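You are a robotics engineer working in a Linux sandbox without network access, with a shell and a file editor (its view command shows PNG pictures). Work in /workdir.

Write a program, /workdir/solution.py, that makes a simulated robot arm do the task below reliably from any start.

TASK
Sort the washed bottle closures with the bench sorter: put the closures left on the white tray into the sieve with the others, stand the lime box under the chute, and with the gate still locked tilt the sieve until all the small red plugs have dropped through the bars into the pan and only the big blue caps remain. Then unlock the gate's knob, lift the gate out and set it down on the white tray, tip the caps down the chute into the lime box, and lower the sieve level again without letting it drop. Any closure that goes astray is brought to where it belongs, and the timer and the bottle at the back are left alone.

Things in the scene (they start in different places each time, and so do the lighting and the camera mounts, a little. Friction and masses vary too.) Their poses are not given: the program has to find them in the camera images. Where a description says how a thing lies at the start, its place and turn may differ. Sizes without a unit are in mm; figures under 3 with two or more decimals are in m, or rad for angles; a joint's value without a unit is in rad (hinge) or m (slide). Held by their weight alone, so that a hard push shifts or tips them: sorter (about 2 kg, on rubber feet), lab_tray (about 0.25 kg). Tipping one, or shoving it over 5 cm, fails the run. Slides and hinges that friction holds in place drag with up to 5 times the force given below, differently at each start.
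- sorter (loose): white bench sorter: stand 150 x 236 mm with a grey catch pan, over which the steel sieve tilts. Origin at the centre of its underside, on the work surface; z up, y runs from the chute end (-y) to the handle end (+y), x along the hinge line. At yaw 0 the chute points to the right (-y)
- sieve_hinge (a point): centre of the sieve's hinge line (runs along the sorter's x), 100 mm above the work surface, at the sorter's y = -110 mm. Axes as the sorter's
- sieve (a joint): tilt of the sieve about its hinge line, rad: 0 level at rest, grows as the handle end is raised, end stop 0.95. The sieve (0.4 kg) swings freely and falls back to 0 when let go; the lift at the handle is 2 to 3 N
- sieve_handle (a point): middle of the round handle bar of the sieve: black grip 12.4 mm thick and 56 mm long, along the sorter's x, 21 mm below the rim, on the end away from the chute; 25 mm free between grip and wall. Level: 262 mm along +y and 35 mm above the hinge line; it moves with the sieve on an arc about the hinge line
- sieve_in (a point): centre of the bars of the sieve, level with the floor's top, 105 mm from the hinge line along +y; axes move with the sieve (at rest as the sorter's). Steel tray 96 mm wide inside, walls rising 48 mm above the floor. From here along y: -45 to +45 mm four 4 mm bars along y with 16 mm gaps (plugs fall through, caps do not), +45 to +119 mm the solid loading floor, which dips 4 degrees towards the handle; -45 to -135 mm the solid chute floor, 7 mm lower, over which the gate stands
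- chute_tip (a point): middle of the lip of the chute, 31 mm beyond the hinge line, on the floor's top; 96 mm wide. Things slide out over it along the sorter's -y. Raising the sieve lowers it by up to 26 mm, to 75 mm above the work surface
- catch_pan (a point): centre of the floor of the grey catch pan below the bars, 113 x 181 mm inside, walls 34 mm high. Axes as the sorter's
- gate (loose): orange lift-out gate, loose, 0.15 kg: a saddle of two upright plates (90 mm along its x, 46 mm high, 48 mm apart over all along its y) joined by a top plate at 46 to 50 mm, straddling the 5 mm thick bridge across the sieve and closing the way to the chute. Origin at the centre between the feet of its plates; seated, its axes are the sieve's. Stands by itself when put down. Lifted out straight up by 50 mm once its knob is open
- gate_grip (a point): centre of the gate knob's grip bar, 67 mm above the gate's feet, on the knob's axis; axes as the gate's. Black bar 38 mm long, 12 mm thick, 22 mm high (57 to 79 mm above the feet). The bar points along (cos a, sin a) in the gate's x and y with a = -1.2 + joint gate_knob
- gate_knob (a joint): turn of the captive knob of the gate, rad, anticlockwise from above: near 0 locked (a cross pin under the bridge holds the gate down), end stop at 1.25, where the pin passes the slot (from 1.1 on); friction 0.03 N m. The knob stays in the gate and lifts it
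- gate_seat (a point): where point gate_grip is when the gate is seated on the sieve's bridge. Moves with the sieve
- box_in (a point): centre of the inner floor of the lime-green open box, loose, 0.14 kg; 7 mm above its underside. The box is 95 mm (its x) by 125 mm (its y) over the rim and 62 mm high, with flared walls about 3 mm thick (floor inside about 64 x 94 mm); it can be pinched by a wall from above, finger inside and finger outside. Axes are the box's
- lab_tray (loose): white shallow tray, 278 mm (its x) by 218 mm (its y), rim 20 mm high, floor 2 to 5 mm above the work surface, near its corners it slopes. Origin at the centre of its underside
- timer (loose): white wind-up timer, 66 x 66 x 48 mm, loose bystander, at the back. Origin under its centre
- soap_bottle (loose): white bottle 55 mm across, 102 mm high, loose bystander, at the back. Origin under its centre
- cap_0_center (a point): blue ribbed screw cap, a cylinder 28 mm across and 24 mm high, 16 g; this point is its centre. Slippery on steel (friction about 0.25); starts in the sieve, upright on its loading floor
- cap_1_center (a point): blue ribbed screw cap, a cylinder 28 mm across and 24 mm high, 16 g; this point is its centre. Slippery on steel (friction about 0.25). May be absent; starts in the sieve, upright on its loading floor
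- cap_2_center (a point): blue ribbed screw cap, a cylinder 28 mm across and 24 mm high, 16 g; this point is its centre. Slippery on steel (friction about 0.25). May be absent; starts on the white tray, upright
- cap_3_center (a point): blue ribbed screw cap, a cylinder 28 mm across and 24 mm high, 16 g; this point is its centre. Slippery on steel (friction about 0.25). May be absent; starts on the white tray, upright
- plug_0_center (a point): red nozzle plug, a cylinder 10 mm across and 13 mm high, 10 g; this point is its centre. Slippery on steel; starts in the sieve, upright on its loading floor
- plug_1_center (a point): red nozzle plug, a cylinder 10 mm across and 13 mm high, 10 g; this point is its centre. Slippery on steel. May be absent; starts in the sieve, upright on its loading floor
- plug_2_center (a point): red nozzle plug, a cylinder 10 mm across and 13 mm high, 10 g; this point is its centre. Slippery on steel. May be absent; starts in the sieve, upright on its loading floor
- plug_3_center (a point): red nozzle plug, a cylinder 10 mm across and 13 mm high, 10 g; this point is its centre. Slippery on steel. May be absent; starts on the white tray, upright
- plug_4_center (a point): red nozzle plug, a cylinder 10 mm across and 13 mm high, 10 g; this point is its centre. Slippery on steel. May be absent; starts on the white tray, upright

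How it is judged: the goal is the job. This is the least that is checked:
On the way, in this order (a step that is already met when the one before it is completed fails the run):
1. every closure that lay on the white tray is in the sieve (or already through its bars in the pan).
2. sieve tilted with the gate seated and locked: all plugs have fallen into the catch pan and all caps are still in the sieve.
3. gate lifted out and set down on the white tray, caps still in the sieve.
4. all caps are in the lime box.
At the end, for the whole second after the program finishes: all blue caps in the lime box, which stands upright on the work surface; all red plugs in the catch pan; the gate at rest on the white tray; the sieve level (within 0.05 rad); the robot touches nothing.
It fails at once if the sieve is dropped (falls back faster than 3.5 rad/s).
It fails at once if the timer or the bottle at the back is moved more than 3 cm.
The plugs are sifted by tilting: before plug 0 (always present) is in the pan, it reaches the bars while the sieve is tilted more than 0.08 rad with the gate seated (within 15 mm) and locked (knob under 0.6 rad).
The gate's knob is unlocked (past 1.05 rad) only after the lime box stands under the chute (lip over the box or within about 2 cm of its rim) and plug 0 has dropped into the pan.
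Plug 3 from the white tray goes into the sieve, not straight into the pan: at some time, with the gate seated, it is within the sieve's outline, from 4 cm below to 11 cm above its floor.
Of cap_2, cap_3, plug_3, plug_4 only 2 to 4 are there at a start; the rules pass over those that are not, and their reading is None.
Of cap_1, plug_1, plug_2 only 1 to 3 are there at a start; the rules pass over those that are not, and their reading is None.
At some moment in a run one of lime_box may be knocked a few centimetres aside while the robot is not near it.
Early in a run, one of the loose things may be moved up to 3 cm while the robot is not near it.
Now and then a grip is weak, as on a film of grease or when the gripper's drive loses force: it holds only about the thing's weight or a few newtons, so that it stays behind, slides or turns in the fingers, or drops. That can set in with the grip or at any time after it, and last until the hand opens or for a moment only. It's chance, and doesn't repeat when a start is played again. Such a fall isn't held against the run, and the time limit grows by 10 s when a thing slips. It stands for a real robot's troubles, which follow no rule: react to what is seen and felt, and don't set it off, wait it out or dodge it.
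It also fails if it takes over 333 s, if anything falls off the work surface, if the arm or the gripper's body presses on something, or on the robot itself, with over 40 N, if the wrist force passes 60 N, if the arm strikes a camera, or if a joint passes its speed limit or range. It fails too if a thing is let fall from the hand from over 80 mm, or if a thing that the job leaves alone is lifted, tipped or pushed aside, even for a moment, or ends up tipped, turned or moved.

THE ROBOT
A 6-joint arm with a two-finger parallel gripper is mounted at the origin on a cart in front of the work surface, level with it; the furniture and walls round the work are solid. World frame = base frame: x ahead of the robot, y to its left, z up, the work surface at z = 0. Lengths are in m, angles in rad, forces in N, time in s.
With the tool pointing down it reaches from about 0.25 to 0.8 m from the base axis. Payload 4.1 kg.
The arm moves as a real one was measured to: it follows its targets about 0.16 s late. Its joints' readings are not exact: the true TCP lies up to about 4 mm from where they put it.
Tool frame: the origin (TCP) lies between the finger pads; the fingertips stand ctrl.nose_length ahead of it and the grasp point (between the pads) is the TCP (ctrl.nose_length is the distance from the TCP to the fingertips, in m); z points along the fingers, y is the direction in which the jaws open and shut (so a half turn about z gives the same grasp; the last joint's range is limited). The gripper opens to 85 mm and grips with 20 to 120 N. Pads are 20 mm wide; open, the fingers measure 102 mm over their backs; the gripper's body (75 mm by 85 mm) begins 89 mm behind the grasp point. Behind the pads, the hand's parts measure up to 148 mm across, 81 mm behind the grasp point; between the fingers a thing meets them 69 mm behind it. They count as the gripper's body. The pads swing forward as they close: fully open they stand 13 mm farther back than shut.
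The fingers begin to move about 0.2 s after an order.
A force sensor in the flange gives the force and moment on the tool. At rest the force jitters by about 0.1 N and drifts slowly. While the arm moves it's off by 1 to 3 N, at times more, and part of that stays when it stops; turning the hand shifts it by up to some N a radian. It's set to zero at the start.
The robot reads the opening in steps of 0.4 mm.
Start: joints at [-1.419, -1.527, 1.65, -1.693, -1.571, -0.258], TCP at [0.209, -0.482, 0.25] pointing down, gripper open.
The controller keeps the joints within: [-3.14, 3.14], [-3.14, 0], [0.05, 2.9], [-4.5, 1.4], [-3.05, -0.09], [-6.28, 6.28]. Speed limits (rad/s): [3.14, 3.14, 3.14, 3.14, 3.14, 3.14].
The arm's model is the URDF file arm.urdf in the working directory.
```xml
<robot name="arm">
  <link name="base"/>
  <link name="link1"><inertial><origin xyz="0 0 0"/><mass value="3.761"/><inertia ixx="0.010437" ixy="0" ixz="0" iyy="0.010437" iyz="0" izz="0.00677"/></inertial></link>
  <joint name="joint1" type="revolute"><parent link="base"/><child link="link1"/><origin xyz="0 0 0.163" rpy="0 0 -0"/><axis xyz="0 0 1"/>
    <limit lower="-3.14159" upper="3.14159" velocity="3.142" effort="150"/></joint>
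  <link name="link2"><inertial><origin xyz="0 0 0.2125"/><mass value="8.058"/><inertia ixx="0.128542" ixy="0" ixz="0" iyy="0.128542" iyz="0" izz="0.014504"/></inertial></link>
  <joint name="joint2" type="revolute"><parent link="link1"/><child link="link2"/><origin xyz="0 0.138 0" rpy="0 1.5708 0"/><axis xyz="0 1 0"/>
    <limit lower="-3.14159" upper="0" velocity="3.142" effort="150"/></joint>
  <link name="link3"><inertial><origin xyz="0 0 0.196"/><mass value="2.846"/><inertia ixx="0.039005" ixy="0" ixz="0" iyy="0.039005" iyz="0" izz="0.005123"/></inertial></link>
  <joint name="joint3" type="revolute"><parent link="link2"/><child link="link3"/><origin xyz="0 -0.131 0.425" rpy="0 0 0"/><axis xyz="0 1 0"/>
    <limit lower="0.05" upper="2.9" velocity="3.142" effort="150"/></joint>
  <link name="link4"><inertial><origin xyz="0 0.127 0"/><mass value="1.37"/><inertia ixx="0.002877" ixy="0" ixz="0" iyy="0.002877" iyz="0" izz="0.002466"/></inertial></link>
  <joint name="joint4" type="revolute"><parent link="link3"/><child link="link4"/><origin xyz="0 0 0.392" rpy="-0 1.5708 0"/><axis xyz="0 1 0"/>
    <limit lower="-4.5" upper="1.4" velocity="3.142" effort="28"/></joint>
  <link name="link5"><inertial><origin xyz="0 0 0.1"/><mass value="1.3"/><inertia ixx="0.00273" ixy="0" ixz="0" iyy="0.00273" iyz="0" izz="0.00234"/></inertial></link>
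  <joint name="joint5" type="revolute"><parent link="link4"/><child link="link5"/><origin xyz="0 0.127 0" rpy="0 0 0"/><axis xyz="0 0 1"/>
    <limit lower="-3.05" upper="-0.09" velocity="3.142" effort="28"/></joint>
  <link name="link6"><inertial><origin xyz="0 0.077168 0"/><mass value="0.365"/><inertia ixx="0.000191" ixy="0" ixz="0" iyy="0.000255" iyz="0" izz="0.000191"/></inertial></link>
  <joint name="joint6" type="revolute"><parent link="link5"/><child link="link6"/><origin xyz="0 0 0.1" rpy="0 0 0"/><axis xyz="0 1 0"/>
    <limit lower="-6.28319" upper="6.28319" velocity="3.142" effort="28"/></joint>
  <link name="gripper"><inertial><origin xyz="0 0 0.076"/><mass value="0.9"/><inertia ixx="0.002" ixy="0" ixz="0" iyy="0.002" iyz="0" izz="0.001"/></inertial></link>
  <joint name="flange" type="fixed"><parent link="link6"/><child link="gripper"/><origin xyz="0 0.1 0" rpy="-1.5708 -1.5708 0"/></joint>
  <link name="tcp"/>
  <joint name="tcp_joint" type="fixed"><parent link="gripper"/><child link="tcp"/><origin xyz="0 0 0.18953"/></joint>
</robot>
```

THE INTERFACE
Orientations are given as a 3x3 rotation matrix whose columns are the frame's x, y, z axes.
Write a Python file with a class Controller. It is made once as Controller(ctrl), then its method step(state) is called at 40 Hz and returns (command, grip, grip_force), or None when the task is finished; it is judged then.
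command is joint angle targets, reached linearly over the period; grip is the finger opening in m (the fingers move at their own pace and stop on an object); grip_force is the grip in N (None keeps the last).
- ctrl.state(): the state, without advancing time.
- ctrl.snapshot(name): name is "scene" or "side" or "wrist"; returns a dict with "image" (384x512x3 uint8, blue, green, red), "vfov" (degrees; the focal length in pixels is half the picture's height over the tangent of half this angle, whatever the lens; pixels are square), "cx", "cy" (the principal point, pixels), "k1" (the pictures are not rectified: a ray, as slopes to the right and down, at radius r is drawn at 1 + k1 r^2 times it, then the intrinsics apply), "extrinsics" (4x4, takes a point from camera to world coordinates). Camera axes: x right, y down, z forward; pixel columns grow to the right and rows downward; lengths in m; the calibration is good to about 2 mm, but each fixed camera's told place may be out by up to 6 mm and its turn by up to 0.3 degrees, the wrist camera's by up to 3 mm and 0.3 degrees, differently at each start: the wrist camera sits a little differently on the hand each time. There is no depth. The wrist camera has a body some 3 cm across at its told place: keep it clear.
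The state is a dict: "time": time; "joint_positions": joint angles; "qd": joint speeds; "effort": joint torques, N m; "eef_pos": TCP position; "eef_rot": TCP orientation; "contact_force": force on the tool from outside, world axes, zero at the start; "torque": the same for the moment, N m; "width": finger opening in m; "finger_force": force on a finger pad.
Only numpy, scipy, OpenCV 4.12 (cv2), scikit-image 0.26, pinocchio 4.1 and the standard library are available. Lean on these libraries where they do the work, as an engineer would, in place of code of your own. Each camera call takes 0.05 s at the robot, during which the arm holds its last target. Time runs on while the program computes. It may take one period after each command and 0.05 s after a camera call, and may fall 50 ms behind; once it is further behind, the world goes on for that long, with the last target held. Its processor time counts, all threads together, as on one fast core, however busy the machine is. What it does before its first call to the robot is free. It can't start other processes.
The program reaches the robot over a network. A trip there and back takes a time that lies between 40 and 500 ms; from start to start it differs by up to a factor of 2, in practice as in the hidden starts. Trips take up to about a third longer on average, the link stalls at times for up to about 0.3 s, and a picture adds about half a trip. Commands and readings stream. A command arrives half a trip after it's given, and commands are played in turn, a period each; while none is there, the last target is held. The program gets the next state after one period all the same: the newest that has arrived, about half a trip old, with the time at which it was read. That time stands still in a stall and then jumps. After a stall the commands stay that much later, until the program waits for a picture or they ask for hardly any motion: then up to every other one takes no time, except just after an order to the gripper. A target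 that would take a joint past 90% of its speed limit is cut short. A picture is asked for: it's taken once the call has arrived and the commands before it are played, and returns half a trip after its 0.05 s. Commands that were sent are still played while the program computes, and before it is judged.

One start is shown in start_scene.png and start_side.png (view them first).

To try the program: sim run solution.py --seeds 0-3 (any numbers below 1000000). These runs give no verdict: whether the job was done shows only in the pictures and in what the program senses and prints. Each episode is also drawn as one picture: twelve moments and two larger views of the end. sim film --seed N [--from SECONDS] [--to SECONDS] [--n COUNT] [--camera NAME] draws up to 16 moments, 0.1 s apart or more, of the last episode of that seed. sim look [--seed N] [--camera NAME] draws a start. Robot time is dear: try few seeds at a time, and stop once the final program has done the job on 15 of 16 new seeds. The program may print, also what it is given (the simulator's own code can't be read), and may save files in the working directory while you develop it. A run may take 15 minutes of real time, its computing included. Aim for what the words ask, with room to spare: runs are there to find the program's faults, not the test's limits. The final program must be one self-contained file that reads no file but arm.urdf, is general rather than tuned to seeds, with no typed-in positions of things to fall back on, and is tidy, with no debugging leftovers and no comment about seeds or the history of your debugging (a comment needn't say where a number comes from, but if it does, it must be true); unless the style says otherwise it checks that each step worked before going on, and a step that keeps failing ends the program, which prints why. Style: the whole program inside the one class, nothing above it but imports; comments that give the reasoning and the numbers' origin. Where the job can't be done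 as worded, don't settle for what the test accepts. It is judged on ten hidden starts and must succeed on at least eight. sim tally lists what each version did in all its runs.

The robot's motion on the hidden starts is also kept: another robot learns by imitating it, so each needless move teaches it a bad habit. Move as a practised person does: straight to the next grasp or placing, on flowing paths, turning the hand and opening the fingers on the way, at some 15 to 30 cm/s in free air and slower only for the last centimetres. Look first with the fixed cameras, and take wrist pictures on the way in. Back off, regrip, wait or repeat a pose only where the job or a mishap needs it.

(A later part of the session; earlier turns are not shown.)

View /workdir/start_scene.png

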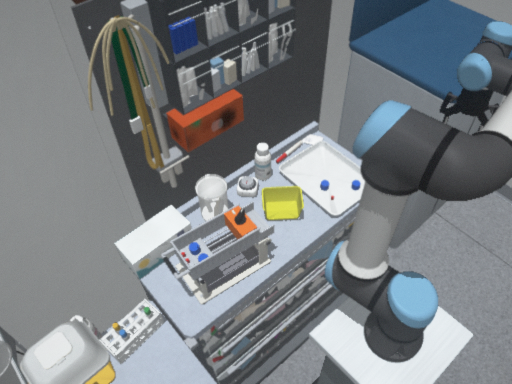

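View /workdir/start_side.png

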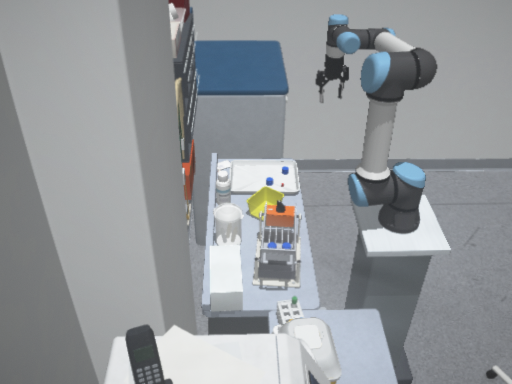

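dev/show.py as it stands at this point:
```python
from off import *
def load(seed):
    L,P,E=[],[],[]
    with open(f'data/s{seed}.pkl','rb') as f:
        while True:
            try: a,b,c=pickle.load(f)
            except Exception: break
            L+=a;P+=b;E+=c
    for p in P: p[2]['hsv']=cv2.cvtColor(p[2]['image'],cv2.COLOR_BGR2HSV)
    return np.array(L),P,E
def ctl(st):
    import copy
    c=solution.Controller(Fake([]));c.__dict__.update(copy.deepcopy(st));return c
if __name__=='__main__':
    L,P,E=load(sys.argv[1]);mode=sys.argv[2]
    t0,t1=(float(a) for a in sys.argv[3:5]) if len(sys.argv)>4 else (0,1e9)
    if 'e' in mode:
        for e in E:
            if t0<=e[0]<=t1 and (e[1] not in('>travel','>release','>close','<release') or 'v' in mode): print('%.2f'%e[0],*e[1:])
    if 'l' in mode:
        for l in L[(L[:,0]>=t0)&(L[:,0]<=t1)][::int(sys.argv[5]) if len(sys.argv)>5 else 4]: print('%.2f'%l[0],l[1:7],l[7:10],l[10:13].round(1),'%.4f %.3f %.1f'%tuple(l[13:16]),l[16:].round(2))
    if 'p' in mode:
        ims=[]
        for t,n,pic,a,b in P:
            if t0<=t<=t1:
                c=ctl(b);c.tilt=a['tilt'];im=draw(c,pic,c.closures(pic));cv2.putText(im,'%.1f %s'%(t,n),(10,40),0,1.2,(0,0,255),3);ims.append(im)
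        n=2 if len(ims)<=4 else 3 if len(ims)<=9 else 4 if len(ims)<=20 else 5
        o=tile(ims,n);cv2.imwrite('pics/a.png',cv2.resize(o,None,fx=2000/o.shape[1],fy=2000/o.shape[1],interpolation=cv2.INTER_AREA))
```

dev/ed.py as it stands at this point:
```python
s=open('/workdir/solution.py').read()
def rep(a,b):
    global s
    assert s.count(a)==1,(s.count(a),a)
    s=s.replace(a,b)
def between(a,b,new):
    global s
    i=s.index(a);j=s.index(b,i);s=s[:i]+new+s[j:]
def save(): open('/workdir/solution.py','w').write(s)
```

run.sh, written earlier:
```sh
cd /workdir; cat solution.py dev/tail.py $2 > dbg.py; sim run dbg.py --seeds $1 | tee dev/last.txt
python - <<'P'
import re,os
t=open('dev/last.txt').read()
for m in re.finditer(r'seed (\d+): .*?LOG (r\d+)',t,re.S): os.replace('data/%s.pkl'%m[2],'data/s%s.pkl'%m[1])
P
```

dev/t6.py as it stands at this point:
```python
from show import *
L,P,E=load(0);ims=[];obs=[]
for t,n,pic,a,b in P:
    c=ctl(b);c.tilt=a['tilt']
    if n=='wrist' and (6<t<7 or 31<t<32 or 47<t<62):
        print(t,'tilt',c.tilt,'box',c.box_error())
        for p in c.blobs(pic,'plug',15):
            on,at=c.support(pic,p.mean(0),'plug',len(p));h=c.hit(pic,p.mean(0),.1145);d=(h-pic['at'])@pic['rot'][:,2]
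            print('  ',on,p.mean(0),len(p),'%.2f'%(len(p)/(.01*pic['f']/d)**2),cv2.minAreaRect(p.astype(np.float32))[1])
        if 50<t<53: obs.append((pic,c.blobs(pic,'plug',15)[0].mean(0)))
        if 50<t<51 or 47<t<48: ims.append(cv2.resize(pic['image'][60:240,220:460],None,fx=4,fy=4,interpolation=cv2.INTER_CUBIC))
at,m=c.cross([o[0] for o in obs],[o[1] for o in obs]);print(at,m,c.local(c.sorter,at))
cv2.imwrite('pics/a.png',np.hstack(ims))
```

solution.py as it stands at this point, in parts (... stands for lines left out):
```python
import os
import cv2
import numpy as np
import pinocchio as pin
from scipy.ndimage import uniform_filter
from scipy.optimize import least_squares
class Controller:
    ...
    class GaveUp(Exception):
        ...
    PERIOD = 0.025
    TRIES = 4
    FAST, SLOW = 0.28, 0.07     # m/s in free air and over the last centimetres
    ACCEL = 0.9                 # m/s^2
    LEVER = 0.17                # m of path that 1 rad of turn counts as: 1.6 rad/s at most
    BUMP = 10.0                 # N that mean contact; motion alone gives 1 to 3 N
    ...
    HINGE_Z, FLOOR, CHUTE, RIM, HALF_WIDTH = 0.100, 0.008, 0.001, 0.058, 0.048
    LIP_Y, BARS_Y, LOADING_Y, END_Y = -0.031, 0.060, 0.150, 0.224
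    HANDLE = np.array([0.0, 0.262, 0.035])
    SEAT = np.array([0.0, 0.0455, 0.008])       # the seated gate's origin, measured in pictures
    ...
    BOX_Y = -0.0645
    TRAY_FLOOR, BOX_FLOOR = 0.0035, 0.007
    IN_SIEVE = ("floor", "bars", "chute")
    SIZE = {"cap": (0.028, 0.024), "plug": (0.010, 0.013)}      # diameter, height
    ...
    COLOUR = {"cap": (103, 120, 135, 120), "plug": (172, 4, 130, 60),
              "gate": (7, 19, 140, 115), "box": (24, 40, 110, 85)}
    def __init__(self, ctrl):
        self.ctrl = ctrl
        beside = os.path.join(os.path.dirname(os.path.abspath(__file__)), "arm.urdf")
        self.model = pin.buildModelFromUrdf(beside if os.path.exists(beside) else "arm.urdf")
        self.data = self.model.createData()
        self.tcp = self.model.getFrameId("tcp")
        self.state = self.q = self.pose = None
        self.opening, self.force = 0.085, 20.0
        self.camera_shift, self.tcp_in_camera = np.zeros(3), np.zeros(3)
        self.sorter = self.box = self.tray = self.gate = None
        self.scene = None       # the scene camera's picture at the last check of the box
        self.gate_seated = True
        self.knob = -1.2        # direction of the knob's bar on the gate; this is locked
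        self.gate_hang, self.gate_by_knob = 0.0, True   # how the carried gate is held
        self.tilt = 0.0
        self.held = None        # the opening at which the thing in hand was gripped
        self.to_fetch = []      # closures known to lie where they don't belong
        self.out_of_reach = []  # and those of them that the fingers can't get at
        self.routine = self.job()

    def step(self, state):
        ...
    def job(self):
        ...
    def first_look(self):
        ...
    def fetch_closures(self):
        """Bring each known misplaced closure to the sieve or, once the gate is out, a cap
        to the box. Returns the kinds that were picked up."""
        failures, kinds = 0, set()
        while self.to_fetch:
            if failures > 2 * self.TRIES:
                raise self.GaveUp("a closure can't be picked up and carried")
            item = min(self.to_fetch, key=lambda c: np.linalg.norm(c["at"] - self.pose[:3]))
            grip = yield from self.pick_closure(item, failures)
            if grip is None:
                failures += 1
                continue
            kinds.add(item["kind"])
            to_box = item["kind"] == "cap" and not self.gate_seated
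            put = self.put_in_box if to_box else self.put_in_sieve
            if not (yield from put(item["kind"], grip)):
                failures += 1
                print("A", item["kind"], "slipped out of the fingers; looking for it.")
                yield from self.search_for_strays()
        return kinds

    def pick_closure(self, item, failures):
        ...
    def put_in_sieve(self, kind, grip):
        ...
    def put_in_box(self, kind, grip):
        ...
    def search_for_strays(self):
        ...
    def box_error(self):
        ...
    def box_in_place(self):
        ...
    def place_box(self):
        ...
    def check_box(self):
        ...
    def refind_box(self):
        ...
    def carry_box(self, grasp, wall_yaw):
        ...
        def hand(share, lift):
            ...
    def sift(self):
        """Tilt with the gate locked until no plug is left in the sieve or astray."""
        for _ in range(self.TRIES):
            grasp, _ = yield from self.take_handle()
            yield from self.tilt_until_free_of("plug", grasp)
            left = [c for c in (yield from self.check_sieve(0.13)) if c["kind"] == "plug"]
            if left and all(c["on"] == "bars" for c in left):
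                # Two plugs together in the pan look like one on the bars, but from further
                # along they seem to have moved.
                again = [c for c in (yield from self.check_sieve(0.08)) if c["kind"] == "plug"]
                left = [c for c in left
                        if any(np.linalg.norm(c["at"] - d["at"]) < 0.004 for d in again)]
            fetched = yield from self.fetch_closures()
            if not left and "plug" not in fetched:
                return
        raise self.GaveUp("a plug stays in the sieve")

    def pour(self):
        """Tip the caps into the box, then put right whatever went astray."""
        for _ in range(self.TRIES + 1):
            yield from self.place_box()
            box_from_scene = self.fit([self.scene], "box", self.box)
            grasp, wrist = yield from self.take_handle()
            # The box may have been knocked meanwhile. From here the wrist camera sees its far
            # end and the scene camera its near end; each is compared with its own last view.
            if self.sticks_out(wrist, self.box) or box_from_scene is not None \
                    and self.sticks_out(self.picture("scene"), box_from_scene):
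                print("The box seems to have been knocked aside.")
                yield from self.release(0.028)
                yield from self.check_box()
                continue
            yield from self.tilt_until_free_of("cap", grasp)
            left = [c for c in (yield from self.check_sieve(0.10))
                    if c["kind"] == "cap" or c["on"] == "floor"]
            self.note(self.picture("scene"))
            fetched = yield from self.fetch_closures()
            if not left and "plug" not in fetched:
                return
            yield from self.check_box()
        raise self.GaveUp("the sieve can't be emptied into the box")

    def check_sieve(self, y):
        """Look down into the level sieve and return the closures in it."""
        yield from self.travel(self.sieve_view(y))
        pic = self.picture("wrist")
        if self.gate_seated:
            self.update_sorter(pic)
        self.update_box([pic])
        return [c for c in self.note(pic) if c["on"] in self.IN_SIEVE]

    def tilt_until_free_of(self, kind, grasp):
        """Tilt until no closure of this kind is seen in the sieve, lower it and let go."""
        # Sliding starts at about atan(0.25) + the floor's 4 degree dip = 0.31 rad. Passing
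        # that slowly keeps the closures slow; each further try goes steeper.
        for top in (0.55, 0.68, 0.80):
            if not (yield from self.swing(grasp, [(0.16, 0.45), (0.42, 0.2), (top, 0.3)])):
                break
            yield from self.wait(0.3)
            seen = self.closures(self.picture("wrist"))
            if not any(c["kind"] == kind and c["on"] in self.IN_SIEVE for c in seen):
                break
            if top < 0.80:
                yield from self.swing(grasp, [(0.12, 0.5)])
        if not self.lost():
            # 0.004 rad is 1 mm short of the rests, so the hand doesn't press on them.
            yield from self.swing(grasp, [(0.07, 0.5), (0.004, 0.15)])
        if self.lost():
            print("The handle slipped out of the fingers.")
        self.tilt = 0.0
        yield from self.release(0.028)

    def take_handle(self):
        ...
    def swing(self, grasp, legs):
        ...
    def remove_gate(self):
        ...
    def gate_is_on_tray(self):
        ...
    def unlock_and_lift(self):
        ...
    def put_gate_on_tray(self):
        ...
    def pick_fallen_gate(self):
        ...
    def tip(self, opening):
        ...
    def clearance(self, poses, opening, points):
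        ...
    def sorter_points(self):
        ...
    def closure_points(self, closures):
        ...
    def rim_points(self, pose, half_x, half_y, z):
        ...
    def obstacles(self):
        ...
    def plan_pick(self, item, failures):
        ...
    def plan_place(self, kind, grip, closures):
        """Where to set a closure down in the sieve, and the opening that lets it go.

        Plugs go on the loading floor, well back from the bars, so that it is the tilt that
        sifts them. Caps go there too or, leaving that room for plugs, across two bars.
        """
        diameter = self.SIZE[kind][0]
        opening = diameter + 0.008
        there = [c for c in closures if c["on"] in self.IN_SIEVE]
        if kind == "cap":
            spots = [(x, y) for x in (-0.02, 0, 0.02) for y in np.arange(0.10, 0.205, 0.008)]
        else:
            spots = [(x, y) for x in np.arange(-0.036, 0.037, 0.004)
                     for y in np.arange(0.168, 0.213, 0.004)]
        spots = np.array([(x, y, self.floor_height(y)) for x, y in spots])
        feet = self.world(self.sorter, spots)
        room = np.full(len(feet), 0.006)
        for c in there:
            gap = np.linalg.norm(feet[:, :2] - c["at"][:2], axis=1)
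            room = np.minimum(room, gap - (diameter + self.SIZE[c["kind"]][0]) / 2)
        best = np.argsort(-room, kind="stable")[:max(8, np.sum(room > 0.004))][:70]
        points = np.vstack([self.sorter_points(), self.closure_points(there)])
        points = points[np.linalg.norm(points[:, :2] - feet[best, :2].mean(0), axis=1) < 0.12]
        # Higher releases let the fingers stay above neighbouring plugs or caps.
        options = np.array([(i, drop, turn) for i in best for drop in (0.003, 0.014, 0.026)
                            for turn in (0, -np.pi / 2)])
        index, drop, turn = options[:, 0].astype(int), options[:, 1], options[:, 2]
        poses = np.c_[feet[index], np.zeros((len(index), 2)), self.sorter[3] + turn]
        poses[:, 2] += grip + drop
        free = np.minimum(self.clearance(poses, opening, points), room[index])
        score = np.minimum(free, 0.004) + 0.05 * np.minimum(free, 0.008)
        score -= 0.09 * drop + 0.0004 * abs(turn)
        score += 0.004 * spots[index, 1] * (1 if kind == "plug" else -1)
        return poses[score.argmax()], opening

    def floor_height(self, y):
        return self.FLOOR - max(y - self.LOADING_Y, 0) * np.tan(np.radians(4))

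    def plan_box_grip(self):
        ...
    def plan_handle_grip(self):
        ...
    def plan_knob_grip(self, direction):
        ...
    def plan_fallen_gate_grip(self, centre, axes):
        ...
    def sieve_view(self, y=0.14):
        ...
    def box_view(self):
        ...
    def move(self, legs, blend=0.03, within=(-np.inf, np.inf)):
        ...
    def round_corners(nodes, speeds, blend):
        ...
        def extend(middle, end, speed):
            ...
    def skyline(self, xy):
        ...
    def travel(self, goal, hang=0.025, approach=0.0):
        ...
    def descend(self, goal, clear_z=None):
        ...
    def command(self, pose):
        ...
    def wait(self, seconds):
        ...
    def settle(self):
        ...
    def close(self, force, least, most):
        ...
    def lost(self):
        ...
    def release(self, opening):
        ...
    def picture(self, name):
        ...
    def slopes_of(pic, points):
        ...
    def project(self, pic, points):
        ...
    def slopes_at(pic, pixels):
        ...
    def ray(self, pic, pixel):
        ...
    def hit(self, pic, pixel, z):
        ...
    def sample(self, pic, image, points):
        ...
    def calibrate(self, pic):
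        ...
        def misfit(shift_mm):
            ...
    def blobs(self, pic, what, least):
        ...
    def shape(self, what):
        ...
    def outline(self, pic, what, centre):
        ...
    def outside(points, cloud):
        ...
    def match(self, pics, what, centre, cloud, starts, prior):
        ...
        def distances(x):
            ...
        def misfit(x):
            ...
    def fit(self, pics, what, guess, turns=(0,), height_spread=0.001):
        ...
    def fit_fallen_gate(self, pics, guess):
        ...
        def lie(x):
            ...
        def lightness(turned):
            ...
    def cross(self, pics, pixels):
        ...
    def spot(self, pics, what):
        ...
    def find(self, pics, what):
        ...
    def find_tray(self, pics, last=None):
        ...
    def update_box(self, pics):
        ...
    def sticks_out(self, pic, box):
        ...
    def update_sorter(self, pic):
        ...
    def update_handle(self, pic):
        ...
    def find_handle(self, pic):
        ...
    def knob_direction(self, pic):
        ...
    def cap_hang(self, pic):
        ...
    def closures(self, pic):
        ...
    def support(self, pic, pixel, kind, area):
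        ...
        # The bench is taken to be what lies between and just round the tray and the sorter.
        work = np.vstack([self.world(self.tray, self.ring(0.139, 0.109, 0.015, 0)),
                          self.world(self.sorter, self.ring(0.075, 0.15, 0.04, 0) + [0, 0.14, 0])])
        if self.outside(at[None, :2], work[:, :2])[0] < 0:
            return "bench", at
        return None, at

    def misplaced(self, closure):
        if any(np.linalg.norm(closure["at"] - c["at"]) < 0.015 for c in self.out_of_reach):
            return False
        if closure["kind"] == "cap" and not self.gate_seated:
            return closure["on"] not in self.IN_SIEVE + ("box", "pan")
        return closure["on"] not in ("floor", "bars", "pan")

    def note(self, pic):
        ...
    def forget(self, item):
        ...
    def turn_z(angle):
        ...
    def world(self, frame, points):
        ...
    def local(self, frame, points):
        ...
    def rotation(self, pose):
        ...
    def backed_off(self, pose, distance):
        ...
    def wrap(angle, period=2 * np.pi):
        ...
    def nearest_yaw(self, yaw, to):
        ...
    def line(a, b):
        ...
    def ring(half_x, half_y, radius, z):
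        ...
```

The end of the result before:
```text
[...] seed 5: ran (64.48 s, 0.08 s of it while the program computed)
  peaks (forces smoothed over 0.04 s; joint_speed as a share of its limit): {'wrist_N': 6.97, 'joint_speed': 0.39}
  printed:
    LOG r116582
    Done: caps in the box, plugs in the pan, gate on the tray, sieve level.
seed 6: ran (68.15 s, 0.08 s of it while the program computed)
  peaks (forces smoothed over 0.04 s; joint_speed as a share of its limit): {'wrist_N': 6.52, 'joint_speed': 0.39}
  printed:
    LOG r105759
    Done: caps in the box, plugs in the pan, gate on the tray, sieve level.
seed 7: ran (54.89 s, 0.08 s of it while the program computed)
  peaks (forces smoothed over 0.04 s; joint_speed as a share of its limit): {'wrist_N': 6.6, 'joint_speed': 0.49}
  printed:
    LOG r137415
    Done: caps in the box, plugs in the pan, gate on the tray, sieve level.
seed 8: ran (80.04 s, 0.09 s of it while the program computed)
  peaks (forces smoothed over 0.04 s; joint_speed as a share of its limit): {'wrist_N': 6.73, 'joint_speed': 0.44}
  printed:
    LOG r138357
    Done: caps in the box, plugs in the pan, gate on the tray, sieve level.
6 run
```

```bash
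cd /workdir; cat > dev/audit.py <<'E'
from show import *
from collections import Counter
rows=[]
for seed in sys.argv[1:]:
    L,P,E=load(seed);C=Counter(e[1] for e in E)
    first=[p for p in P if p[1]=='wrist' and p[3]['held']][0];c=ctl(first[4]);seen=[s for s in c.closures(first[2]) if s['on'] in c.IN_SIEVE]
    n=Counter(s['kind'] for s in seen)+Counter(s['kind'] for s in P[2][4]['to_fetch'])
    print(seed,'T=%.0f'%L[-1,0],dict(n),'tray',len(P[2][4]['to_fetch']),{k[1:]:C[k] for k in('>pick_closure','>put_in_sieve','>put_in_box','>carry_box','>take_handle','>unlock_and_lift','>pick_fallen_gate','>check_sieve','>check_box') if C[k]},'swings',C['>swing'],
      'fails',[(round(e[0],1),e[1]) for e in E if e[2].startswith('False')],'Fz %.0f..%.0f'%(L[:,12].min(),L[:,12].max()),'carry@',[round(e[0]) for e in E if e[1]=='>carry_box'])
    print('     ',[e[2][:14] for e in E if e[1]=='spill'],[e[2] for e in E if e[1]=='cap_hang'],'side pics',[round(p[0]) for p in P if p[1]=='side'])
    W=[p for p in P if p[1]=='wrist'];S=[p for p in P if p[1]=='scene']
    a=[p for p in W if p[3]['held'] and p[3]['gate_seated'] and p[3]['pose'][3]==0][-1][2]['image'][50:270,60:512]
    b=W[-1][2]['image'][50:270,60:512];s=cv2.resize(S[-1][2]['image'][130:277,170:370],(300,220))
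    r=np.hstack([a[:,:330],b,s]).copy();cv2.putText(r,'%s: %d caps %d plugs'%(seed,n['cap'],n['plug']),(5,20),0,.7,(0,0,255),2);rows.append(r)
cv2.imwrite('pics/a.png',tile(rows,2 if len(rows)>4 else 1))
E
python dev/audit.py 1 4 5 6 7 8
```

View /workdir/pics/a.png

```text
1 T=66 {'cap': 2, 'plug': 4} tray 3 {'pick_closure': 3, 'put_in_sieve': 3, 'carry_box': 2, 'take_handle': 2, 'unlock_and_lift': 1, 'check_sieve': 2, 'check_box': 3} swings 4 fails [(60.1, 'spill')] Fz -5..10 carry@ [29, 44]
      ['True 99 -0.002', 'False 73 -0.00'] ['0.0290'] side pics [0]
4 T=53 {'cap': 2, 'plug': 3} tray 2 {'pick_closure': 2, 'put_in_sieve': 2, 'carry_box': 1, 'take_handle': 2, 'unlock_and_lift': 1, 'check_sieve': 2, 'check_box': 2} swings 4 fails [(46.5, 'spill')] Fz -4..6 carry@ [21]
      ['True 113 0.000', 'False 59 -0.00'] ['0.0281'] side pics [0]
5 T=63 {'cap': 3, 'plug': 3} tray 3 {'pick_closure': 3, 'put_in_sieve': 3, 'carry_box': 1, 'take_handle': 2, 'unlock_and_lift': 1, 'check_sieve': 2, 'check_box': 2} swings 4 fails [(56.2, 'spill')] Fz -4..13 carry@ [30]
      ['True 111 0.001', 'False 78 -0.00'] ['0.0239', '0.0254'] side pics [0]
6 T=66 {'cap': 2, 'plug': 4} tray 3 {'pick_closure': 3, 'put_in_sieve': 3, 'carry_box': 1, 'take_handle': 2, 'unlock_and_lift': 1, 'check_sieve': 2, 'check_box': 2} swings 4 fails [(59.8, 'spill')] Fz -5..14 carry@ [31]
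      ['True 86 0.0006', 'False 62 -0.00'] ['0.0233'] side pics [0]
7 T=53 {'cap': 3, 'plug': 3} tray 2 {'pick_closure': 2, 'put_in_sieve': 2, 'carry_box': 1, 'take_handle': 2, 'unlock_and_lift': 1, 'check_sieve': 2, 'check_box': 2} swings 4 fails [(46.9, 'spill')] Fz -6..9 carry@ [21]
      ['True 114 0.000', 'False 71 -0.00'] ['0.0236'] side pics [0]
8 T=78 {'cap': 4, 'plug': 4} tray 5 {'pick_closure': 4, 'put_in_sieve': 4, 'carry_box': 1, 'take_handle': 2, 'unlock_and_lift': 1, 'check_sieve': 2, 'check_box': 2} swings 6 fails [(71.6, 'spill')] Fz -4..11 carry@ [40]
      ['True 107 0.000', 'False 71 -0.00'] ['0.0227', '0.0250'] side pics [0]
```

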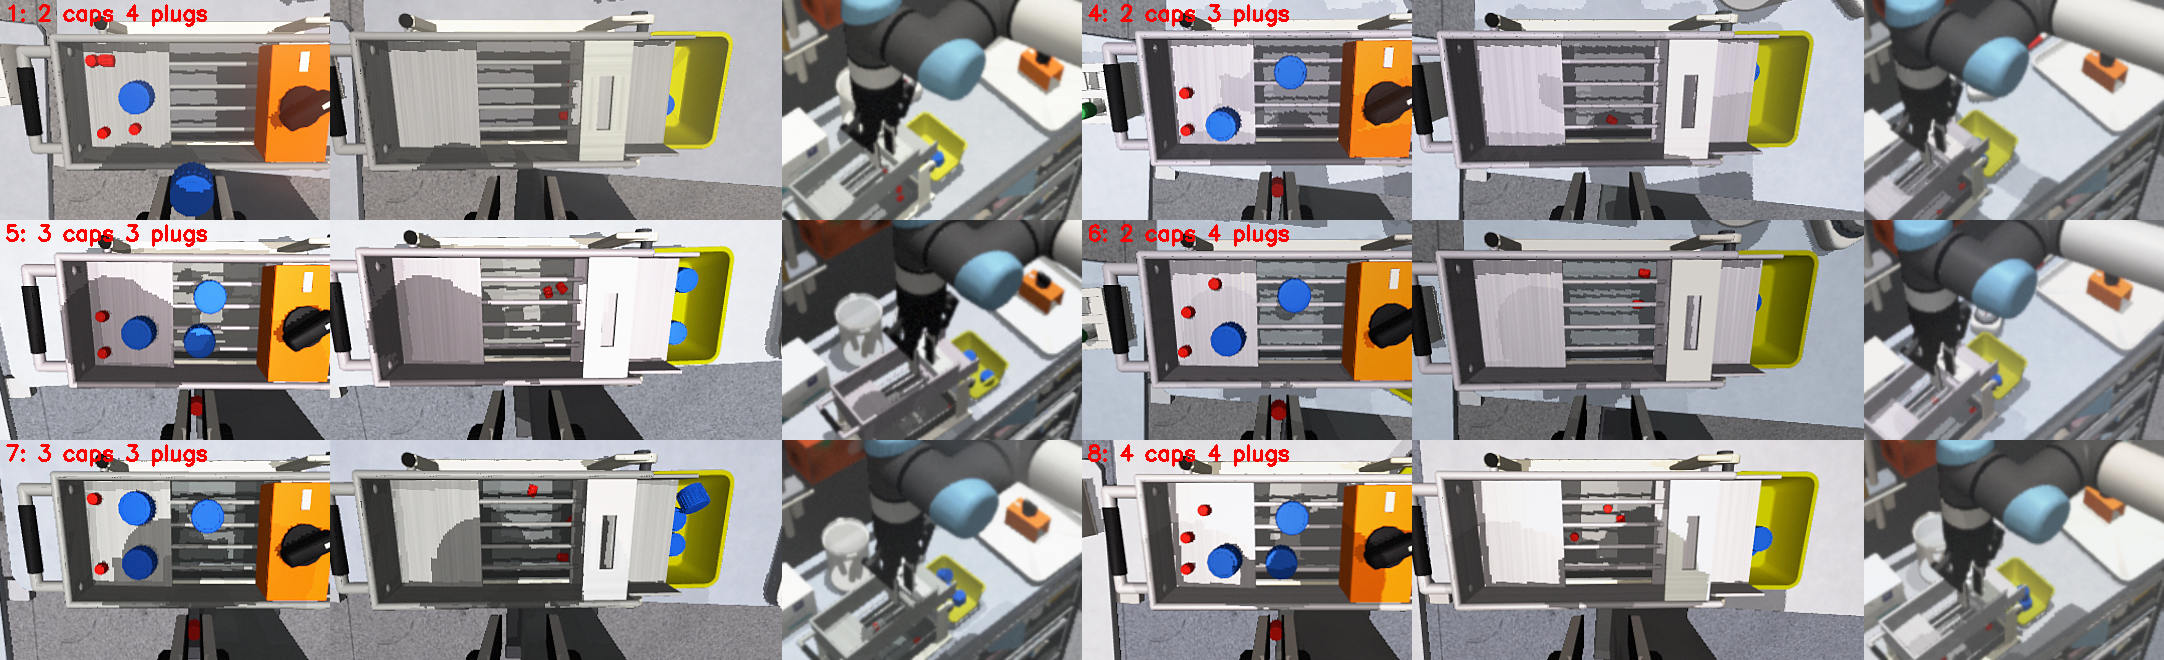

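```bash
cd /workdir; cat > dev/t9.py <<'E'
from show import *
ims=[]
for seed in sys.argv[1:]:
    L,P,E=load(seed)
    for i,e in enumerate(E):
        if e[1]=='<take_handle':
            t=e[0];m=(L[:,0]>t-.35)&(L[:,0]<t+.15);b=np.median(L[(L[:,0]>t-1.2)&(L[:,0]<t-.5)][:,10:13],0);F=L[m][:,10:13]-b
            sw=L[(L[:,0]>t+.6)&(L[:,0]<t+5)][:,10:13]-b
            print(seed,'%.0f'%t,'peak',F[np.linalg.norm(F,axis=1).argmax()].round(1),'after',F[-1].round(1),'swing',sw.min(0).round(0),sw.max(0).round(0))
    if seed=='8':
      for t,n,pic,a,b in P:
        if a['tilt']>0: c=ctl(a);print(t,[(s['kind'],s['on']) for s in c.closures(pic)]);ims.append(draw(c,pic,c.closures(pic))[100:600,400:])
cv2.imwrite('pics/a.png',np.hstack(ims))
E
python dev/t9.py 1 4 5 6 7 8
```

View /workdir/pics/a.png

```text
1 34 peak [-1.5  1.6  3.9] after [-1.   1.4  3.4] swing [-3. -1. -3.] [7. 5. 2.]
1 60 peak [-0.7  6.   3.5] after [-1.3  2.8  1.2] swing [-4. -1. -3.] [6. 6. 3.]
4 27 peak [-1.9 -0.2  4.8] after [-1.7 -0.1  3.8] swing [-4. -1. -5.] [6. 4. 1.]
4 47 peak [-0.2 -1.4  4.7] after [-1.3  0.5  3. ] swing [-4. -0. -4.] [7. 3. 0.]
5 36 peak [-0.4  4.3  2.9] after [0.  3.3 3. ] swing [-3. -2. -2.] [8. 5. 3.]
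5 56 peak [-1.9  0.8  5.2] after [-1.9  0.4  4. ] swing [-5. -2. -4.] [6. 5. 2.]
6 39 peak [-1.9 -0.4  8.5] after [-1.4 -0.4  4.4] swing [-4. -0. -3.] [7. 5. 2.]
6 60 peak [ 0.  -6.4  7.9] after [-1.3 -1.1  4.2] swing [-2. -1. -4.] [6. 4. 1.]
7 27 peak [ 0.  -6.6  8.4] after [-2.  -1.5  5.5] swing [-4. -1. -4.] [7. 4. 2.]
7 47 peak [-2.9 -1.3  9.8] after [-2.4 -1.2  5. ] swing [-4. -2. -5.] [7. 4. 3.]
8 46 peak [ 0.4 -7.   8.6] after [-1.2 -0.7  5.4] swing [-2. -1. -5.] [ 7.  3. -0.]
8 72 peak [-2.3 -1.1  8.1] after [-1.7 -1.   6. ] swing [-4. -2. -4.] [ 6.  4. -0.]
48.8 [('cap', 'bars'), ('cap', 'bars'), ('cap', 'bars'), ('plug', 'bars'), ('plug', 'pan')]
52.8833 [('cap', 'bars'), ('cap', 'bars'), ('cap', 'bars'), ('plug', 'pan')]
74.4667 [('plug', 'pan')]
```

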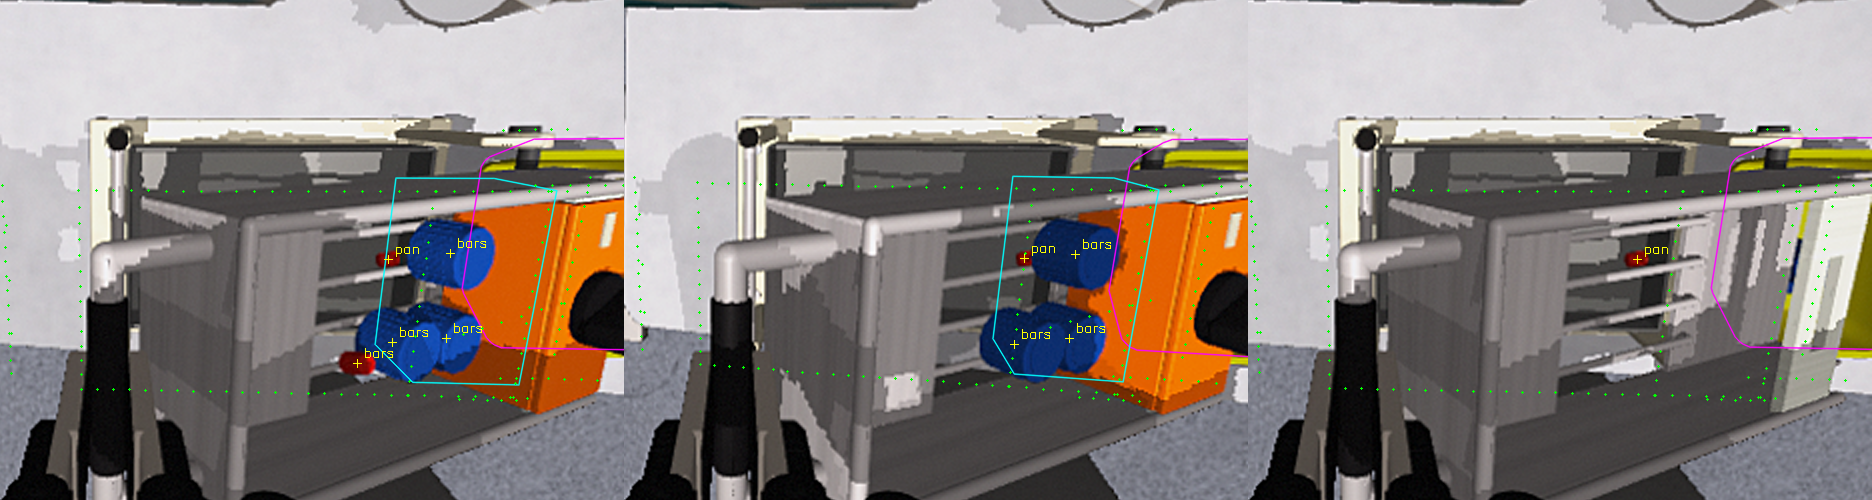

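```bash
cd /workdir; cat > dev/e3.py <<'E'
from ed import *
rep('''        score += 0.004 * spots[index, 1] * (1 if kind == "plug" else -1)
''','''        score += 0.004 * spots[index, 1] * (1 if kind == "plug" else -1)
        # Three caps in a row would reach from the gate to the loading floor and dam the
        # plugs, and fewer can prop one up on a bar, so lanes with few caps are preferred.
        lanes = [self.local(self.sorter, c["at"])[0] for c in there if c["kind"] == "cap"]
        ahead = (abs(spots[index, :1] - lanes) < (0.024 if kind == "cap" else 0.012)).sum(1)
        score -= (0.0005 if kind == "cap" else 0.0001) * ahead ** 2
''')
rep('''            left = [c for c in (yield from self.check_sieve(0.10))
                    if c["kind"] == "cap" or c["on"] == "floor"]
            self.note(self.picture("scene"))
''','''            # From over the hinge the camera sees into the sieve and the box at once.
            seen = yield from self.check_sieve(-0.01)
            left = [c for c in seen if c["on"] == "floor"
                    or c["kind"] == "cap" and c["on"] in self.IN_SIEVE]
            self.note(self.picture("scene"))
''')
rep('''            if not left and "plug" not in fetched:
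                return
            yield from self.check_box()
''','''            if not left and "plug" not in fetched:
                if "cap" not in fetched and not any(c["on"] == "box" for c in seen):
                    raise self.GaveUp("the sieve is empty, but no cap is to be seen in the box")
                return
            yield from self.check_box()
''')
rep('''"""Look down into the level sieve and return the closures in it."""''','''"""Look down into the level sieve and return all the closures in view."""''')
rep('''        return [c for c in self.note(pic) if c["on"] in self.IN_SIEVE]
''','''        return self.note(pic)
''')
rep('''            left = [c for c in (yield from self.check_sieve(0.13)) if c["kind"] == "plug"]
''','''            left = self.in_sieve((yield from self.check_sieve(0.13)), "plug")
''')
rep('''[c for c in (yield from self.check_sieve(0.08)) if c["kind"] == "plug"]''','''self.in_sieve((yield from self.check_sieve(0.08)), "plug")''')
rep('''            left = [c for c in seen if c["on"] == "floor"
                    or c["kind"] == "cap" and c["on"] in self.IN_SIEVE]
''','''            left = self.in_sieve(seen, "cap") + [c for c in seen if c["on"] == "floor"]
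''')
rep('''            seen = self.closures(self.picture("wrist"))
            if not any(c["kind"] == kind and c["on"] in self.IN_SIEVE for c in seen):
''','''            if not self.in_sieve(self.closures(self.picture("wrist")), kind):
''')
rep('''    def misplaced(''','''    def in_sieve(self, closures, kind):
        return [c for c in closures if c["kind"] == kind and c["on"] in self.IN_SIEVE]

    def misplaced(''')
save()
E
python dev/e3.py
python - <<'E'
import sys;sys.path.insert(0,'/workdir/dev')
from show import *
for seed in (0,1,2,3,4,5,6,7,8):
    L,P,E=load(seed);o=[]
    for e in E:
        if e[1]=='<close':
            i=np.searchsorted(L[:,0],e[0])+4;j=i
            while j<len(L) and L[j,14]==0: j+=1
            if j>i: o.append('%.0f-%.0f'%(L[i:j,15].min(),L[i:j,15].max()))
    print(seed,o)
E
cat > dev/inj.py <<'E'

_Logged = Controller
class Controller(_Logged):
    """Opens the fingers for a moment in mid-carry, unknown to the program."""
    PLAN = [('cap',.0),('plug',-.06),('gate',-.03),('gate',-.13),('plug',.0),('gate',.02),('cap',-.11),('gate',-.07)]
    def __init__(s,c):
        super().__init__(c); s.inj=None; s.left=0; s.done=False
    def step(s,st):
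        if s.left>0 or s.done=='hide':
            st=dict(st); 
            if st['width']>s.w0+.0005: st['width']=s.w0
        r=super().step(st)
        if r is None: return r
        if s.inj is None:
            import os
            for k in range(100):
                try: os.mkdir('/workdir/data/lock%d'%k);break
                except OSError: pass
            s.inj=s.PLAN[k%len(s.PLAN)];print('INJECT',s.inj)
        kind,y=s.inj
        if not s.done and s.held is not None and s.pose[3]==0:
            yy=s.local(s.sorter,s.pose[:3])[1]
            what='gate' if not s.gate_seated else 'cap' if s.held>.02 else 'plug' if s.force==20 else None
            if what==kind and (yy<y if kind=='gate' else yy>y-.05): s.left=7;s.done='hide';s.w0=s.held;s.t0=st['time'];print('drop at',st['time'])
        if s.done=='hide' and st['time']>s.t0+1.0: s.done=True
        if s.left>0: s.left-=1;return r[0],s.w0+.012,r[2]
        return r
E
rm -rf data/lock*; bash dev/run.sh 9-12 dev/inj.py | grep -v drawn
```

```text
0 ['21-22', '20-21', '21-21', '21-22', '42-42', '25-26', '25-26', '42-42']
1 ['21-22', '22-22', '21-21', '42-42', '25-26', '42-42', '47-48', '26-26']
2 ['21-22', '21-21', '42-42', '25-26', '47-47', '25-26']
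3 ['20-21', '22-22', '22-22', '21-21', '18-43', '25-26', '42-42', '47-48', '25-26']
4 ['21-21', '22-22', '42-42', '25-26', '47-48', '25-26']
5 ['20-21', '20-21', '21-22', '42-42', '26-26', '47-48', '25-26']
6 ['20-21', '22-22', '2-22', '42-42', '25-26', '47-48', '25-26']
7 ['20-21', '22-22', '41-41', '25-26', '47-47', '25-26']
8 ['21-21', '22-22', '21-21', '21-21', '42-42', '25-26', '47-48', '25-26']
seed 9: ran (17.42 s, 0.07 s of it while the program computed)
  peaks (forces smoothed over 0.04 s; joint_speed as a share of its limit): {'wrist_N': 1.06, 'joint_speed': 0.44}
  printed:
    LOG r126947
    INJECT ('gate', -0.13)
    Giving up: a closure can't be picked up and carried
seed 10: ran (58.87 s, 0.05 s of it while the program computed)
  peaks (forces smoothed over 0.04 s; joint_speed as a share of its limit): {'wrist_N': 7.94, 'joint_speed': 0.41}
  printed:
    LOG r136649
    INJECT ('cap', 0.0)
    A plug slipped out of the fingers; looking for it.
    Done: caps in the box, plugs in the pan, gate on the tray, sieve level.
seed 11: ran (70.08 s, 0.07 s of it while the program computed)
  peaks (forces smoothed over 0.04 s; joint_speed as a share of its limit): {'wrist_N': 11.97, 'joint_speed': 0.38}
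  printed:
    LOG r136181
    INJECT ('plug', -0.06)
    drop at 14.075
    A plug slipped out of the fingers; looking for it.
    Done: caps in the box, plugs in the pan, gate on the tray, sieve level.
seed 12: ran (88.87 s, 0.26 s of it while the program computed)
  peaks (forces smoothed over 0.04 s; joint_speed as a share of its limit): {'wrist_N': 17.23, 'joint_speed': 0.51}
  printed:
    LOG r107201
    INJECT ('gate', -0.03)
    A cap slipped out of the fingers; looking for it.
    drop at 43.2833
    The gate slipped out of the fingers.
    Done: caps in the box, plugs in the pan, gate on the tray, sieve level.
4 run
```

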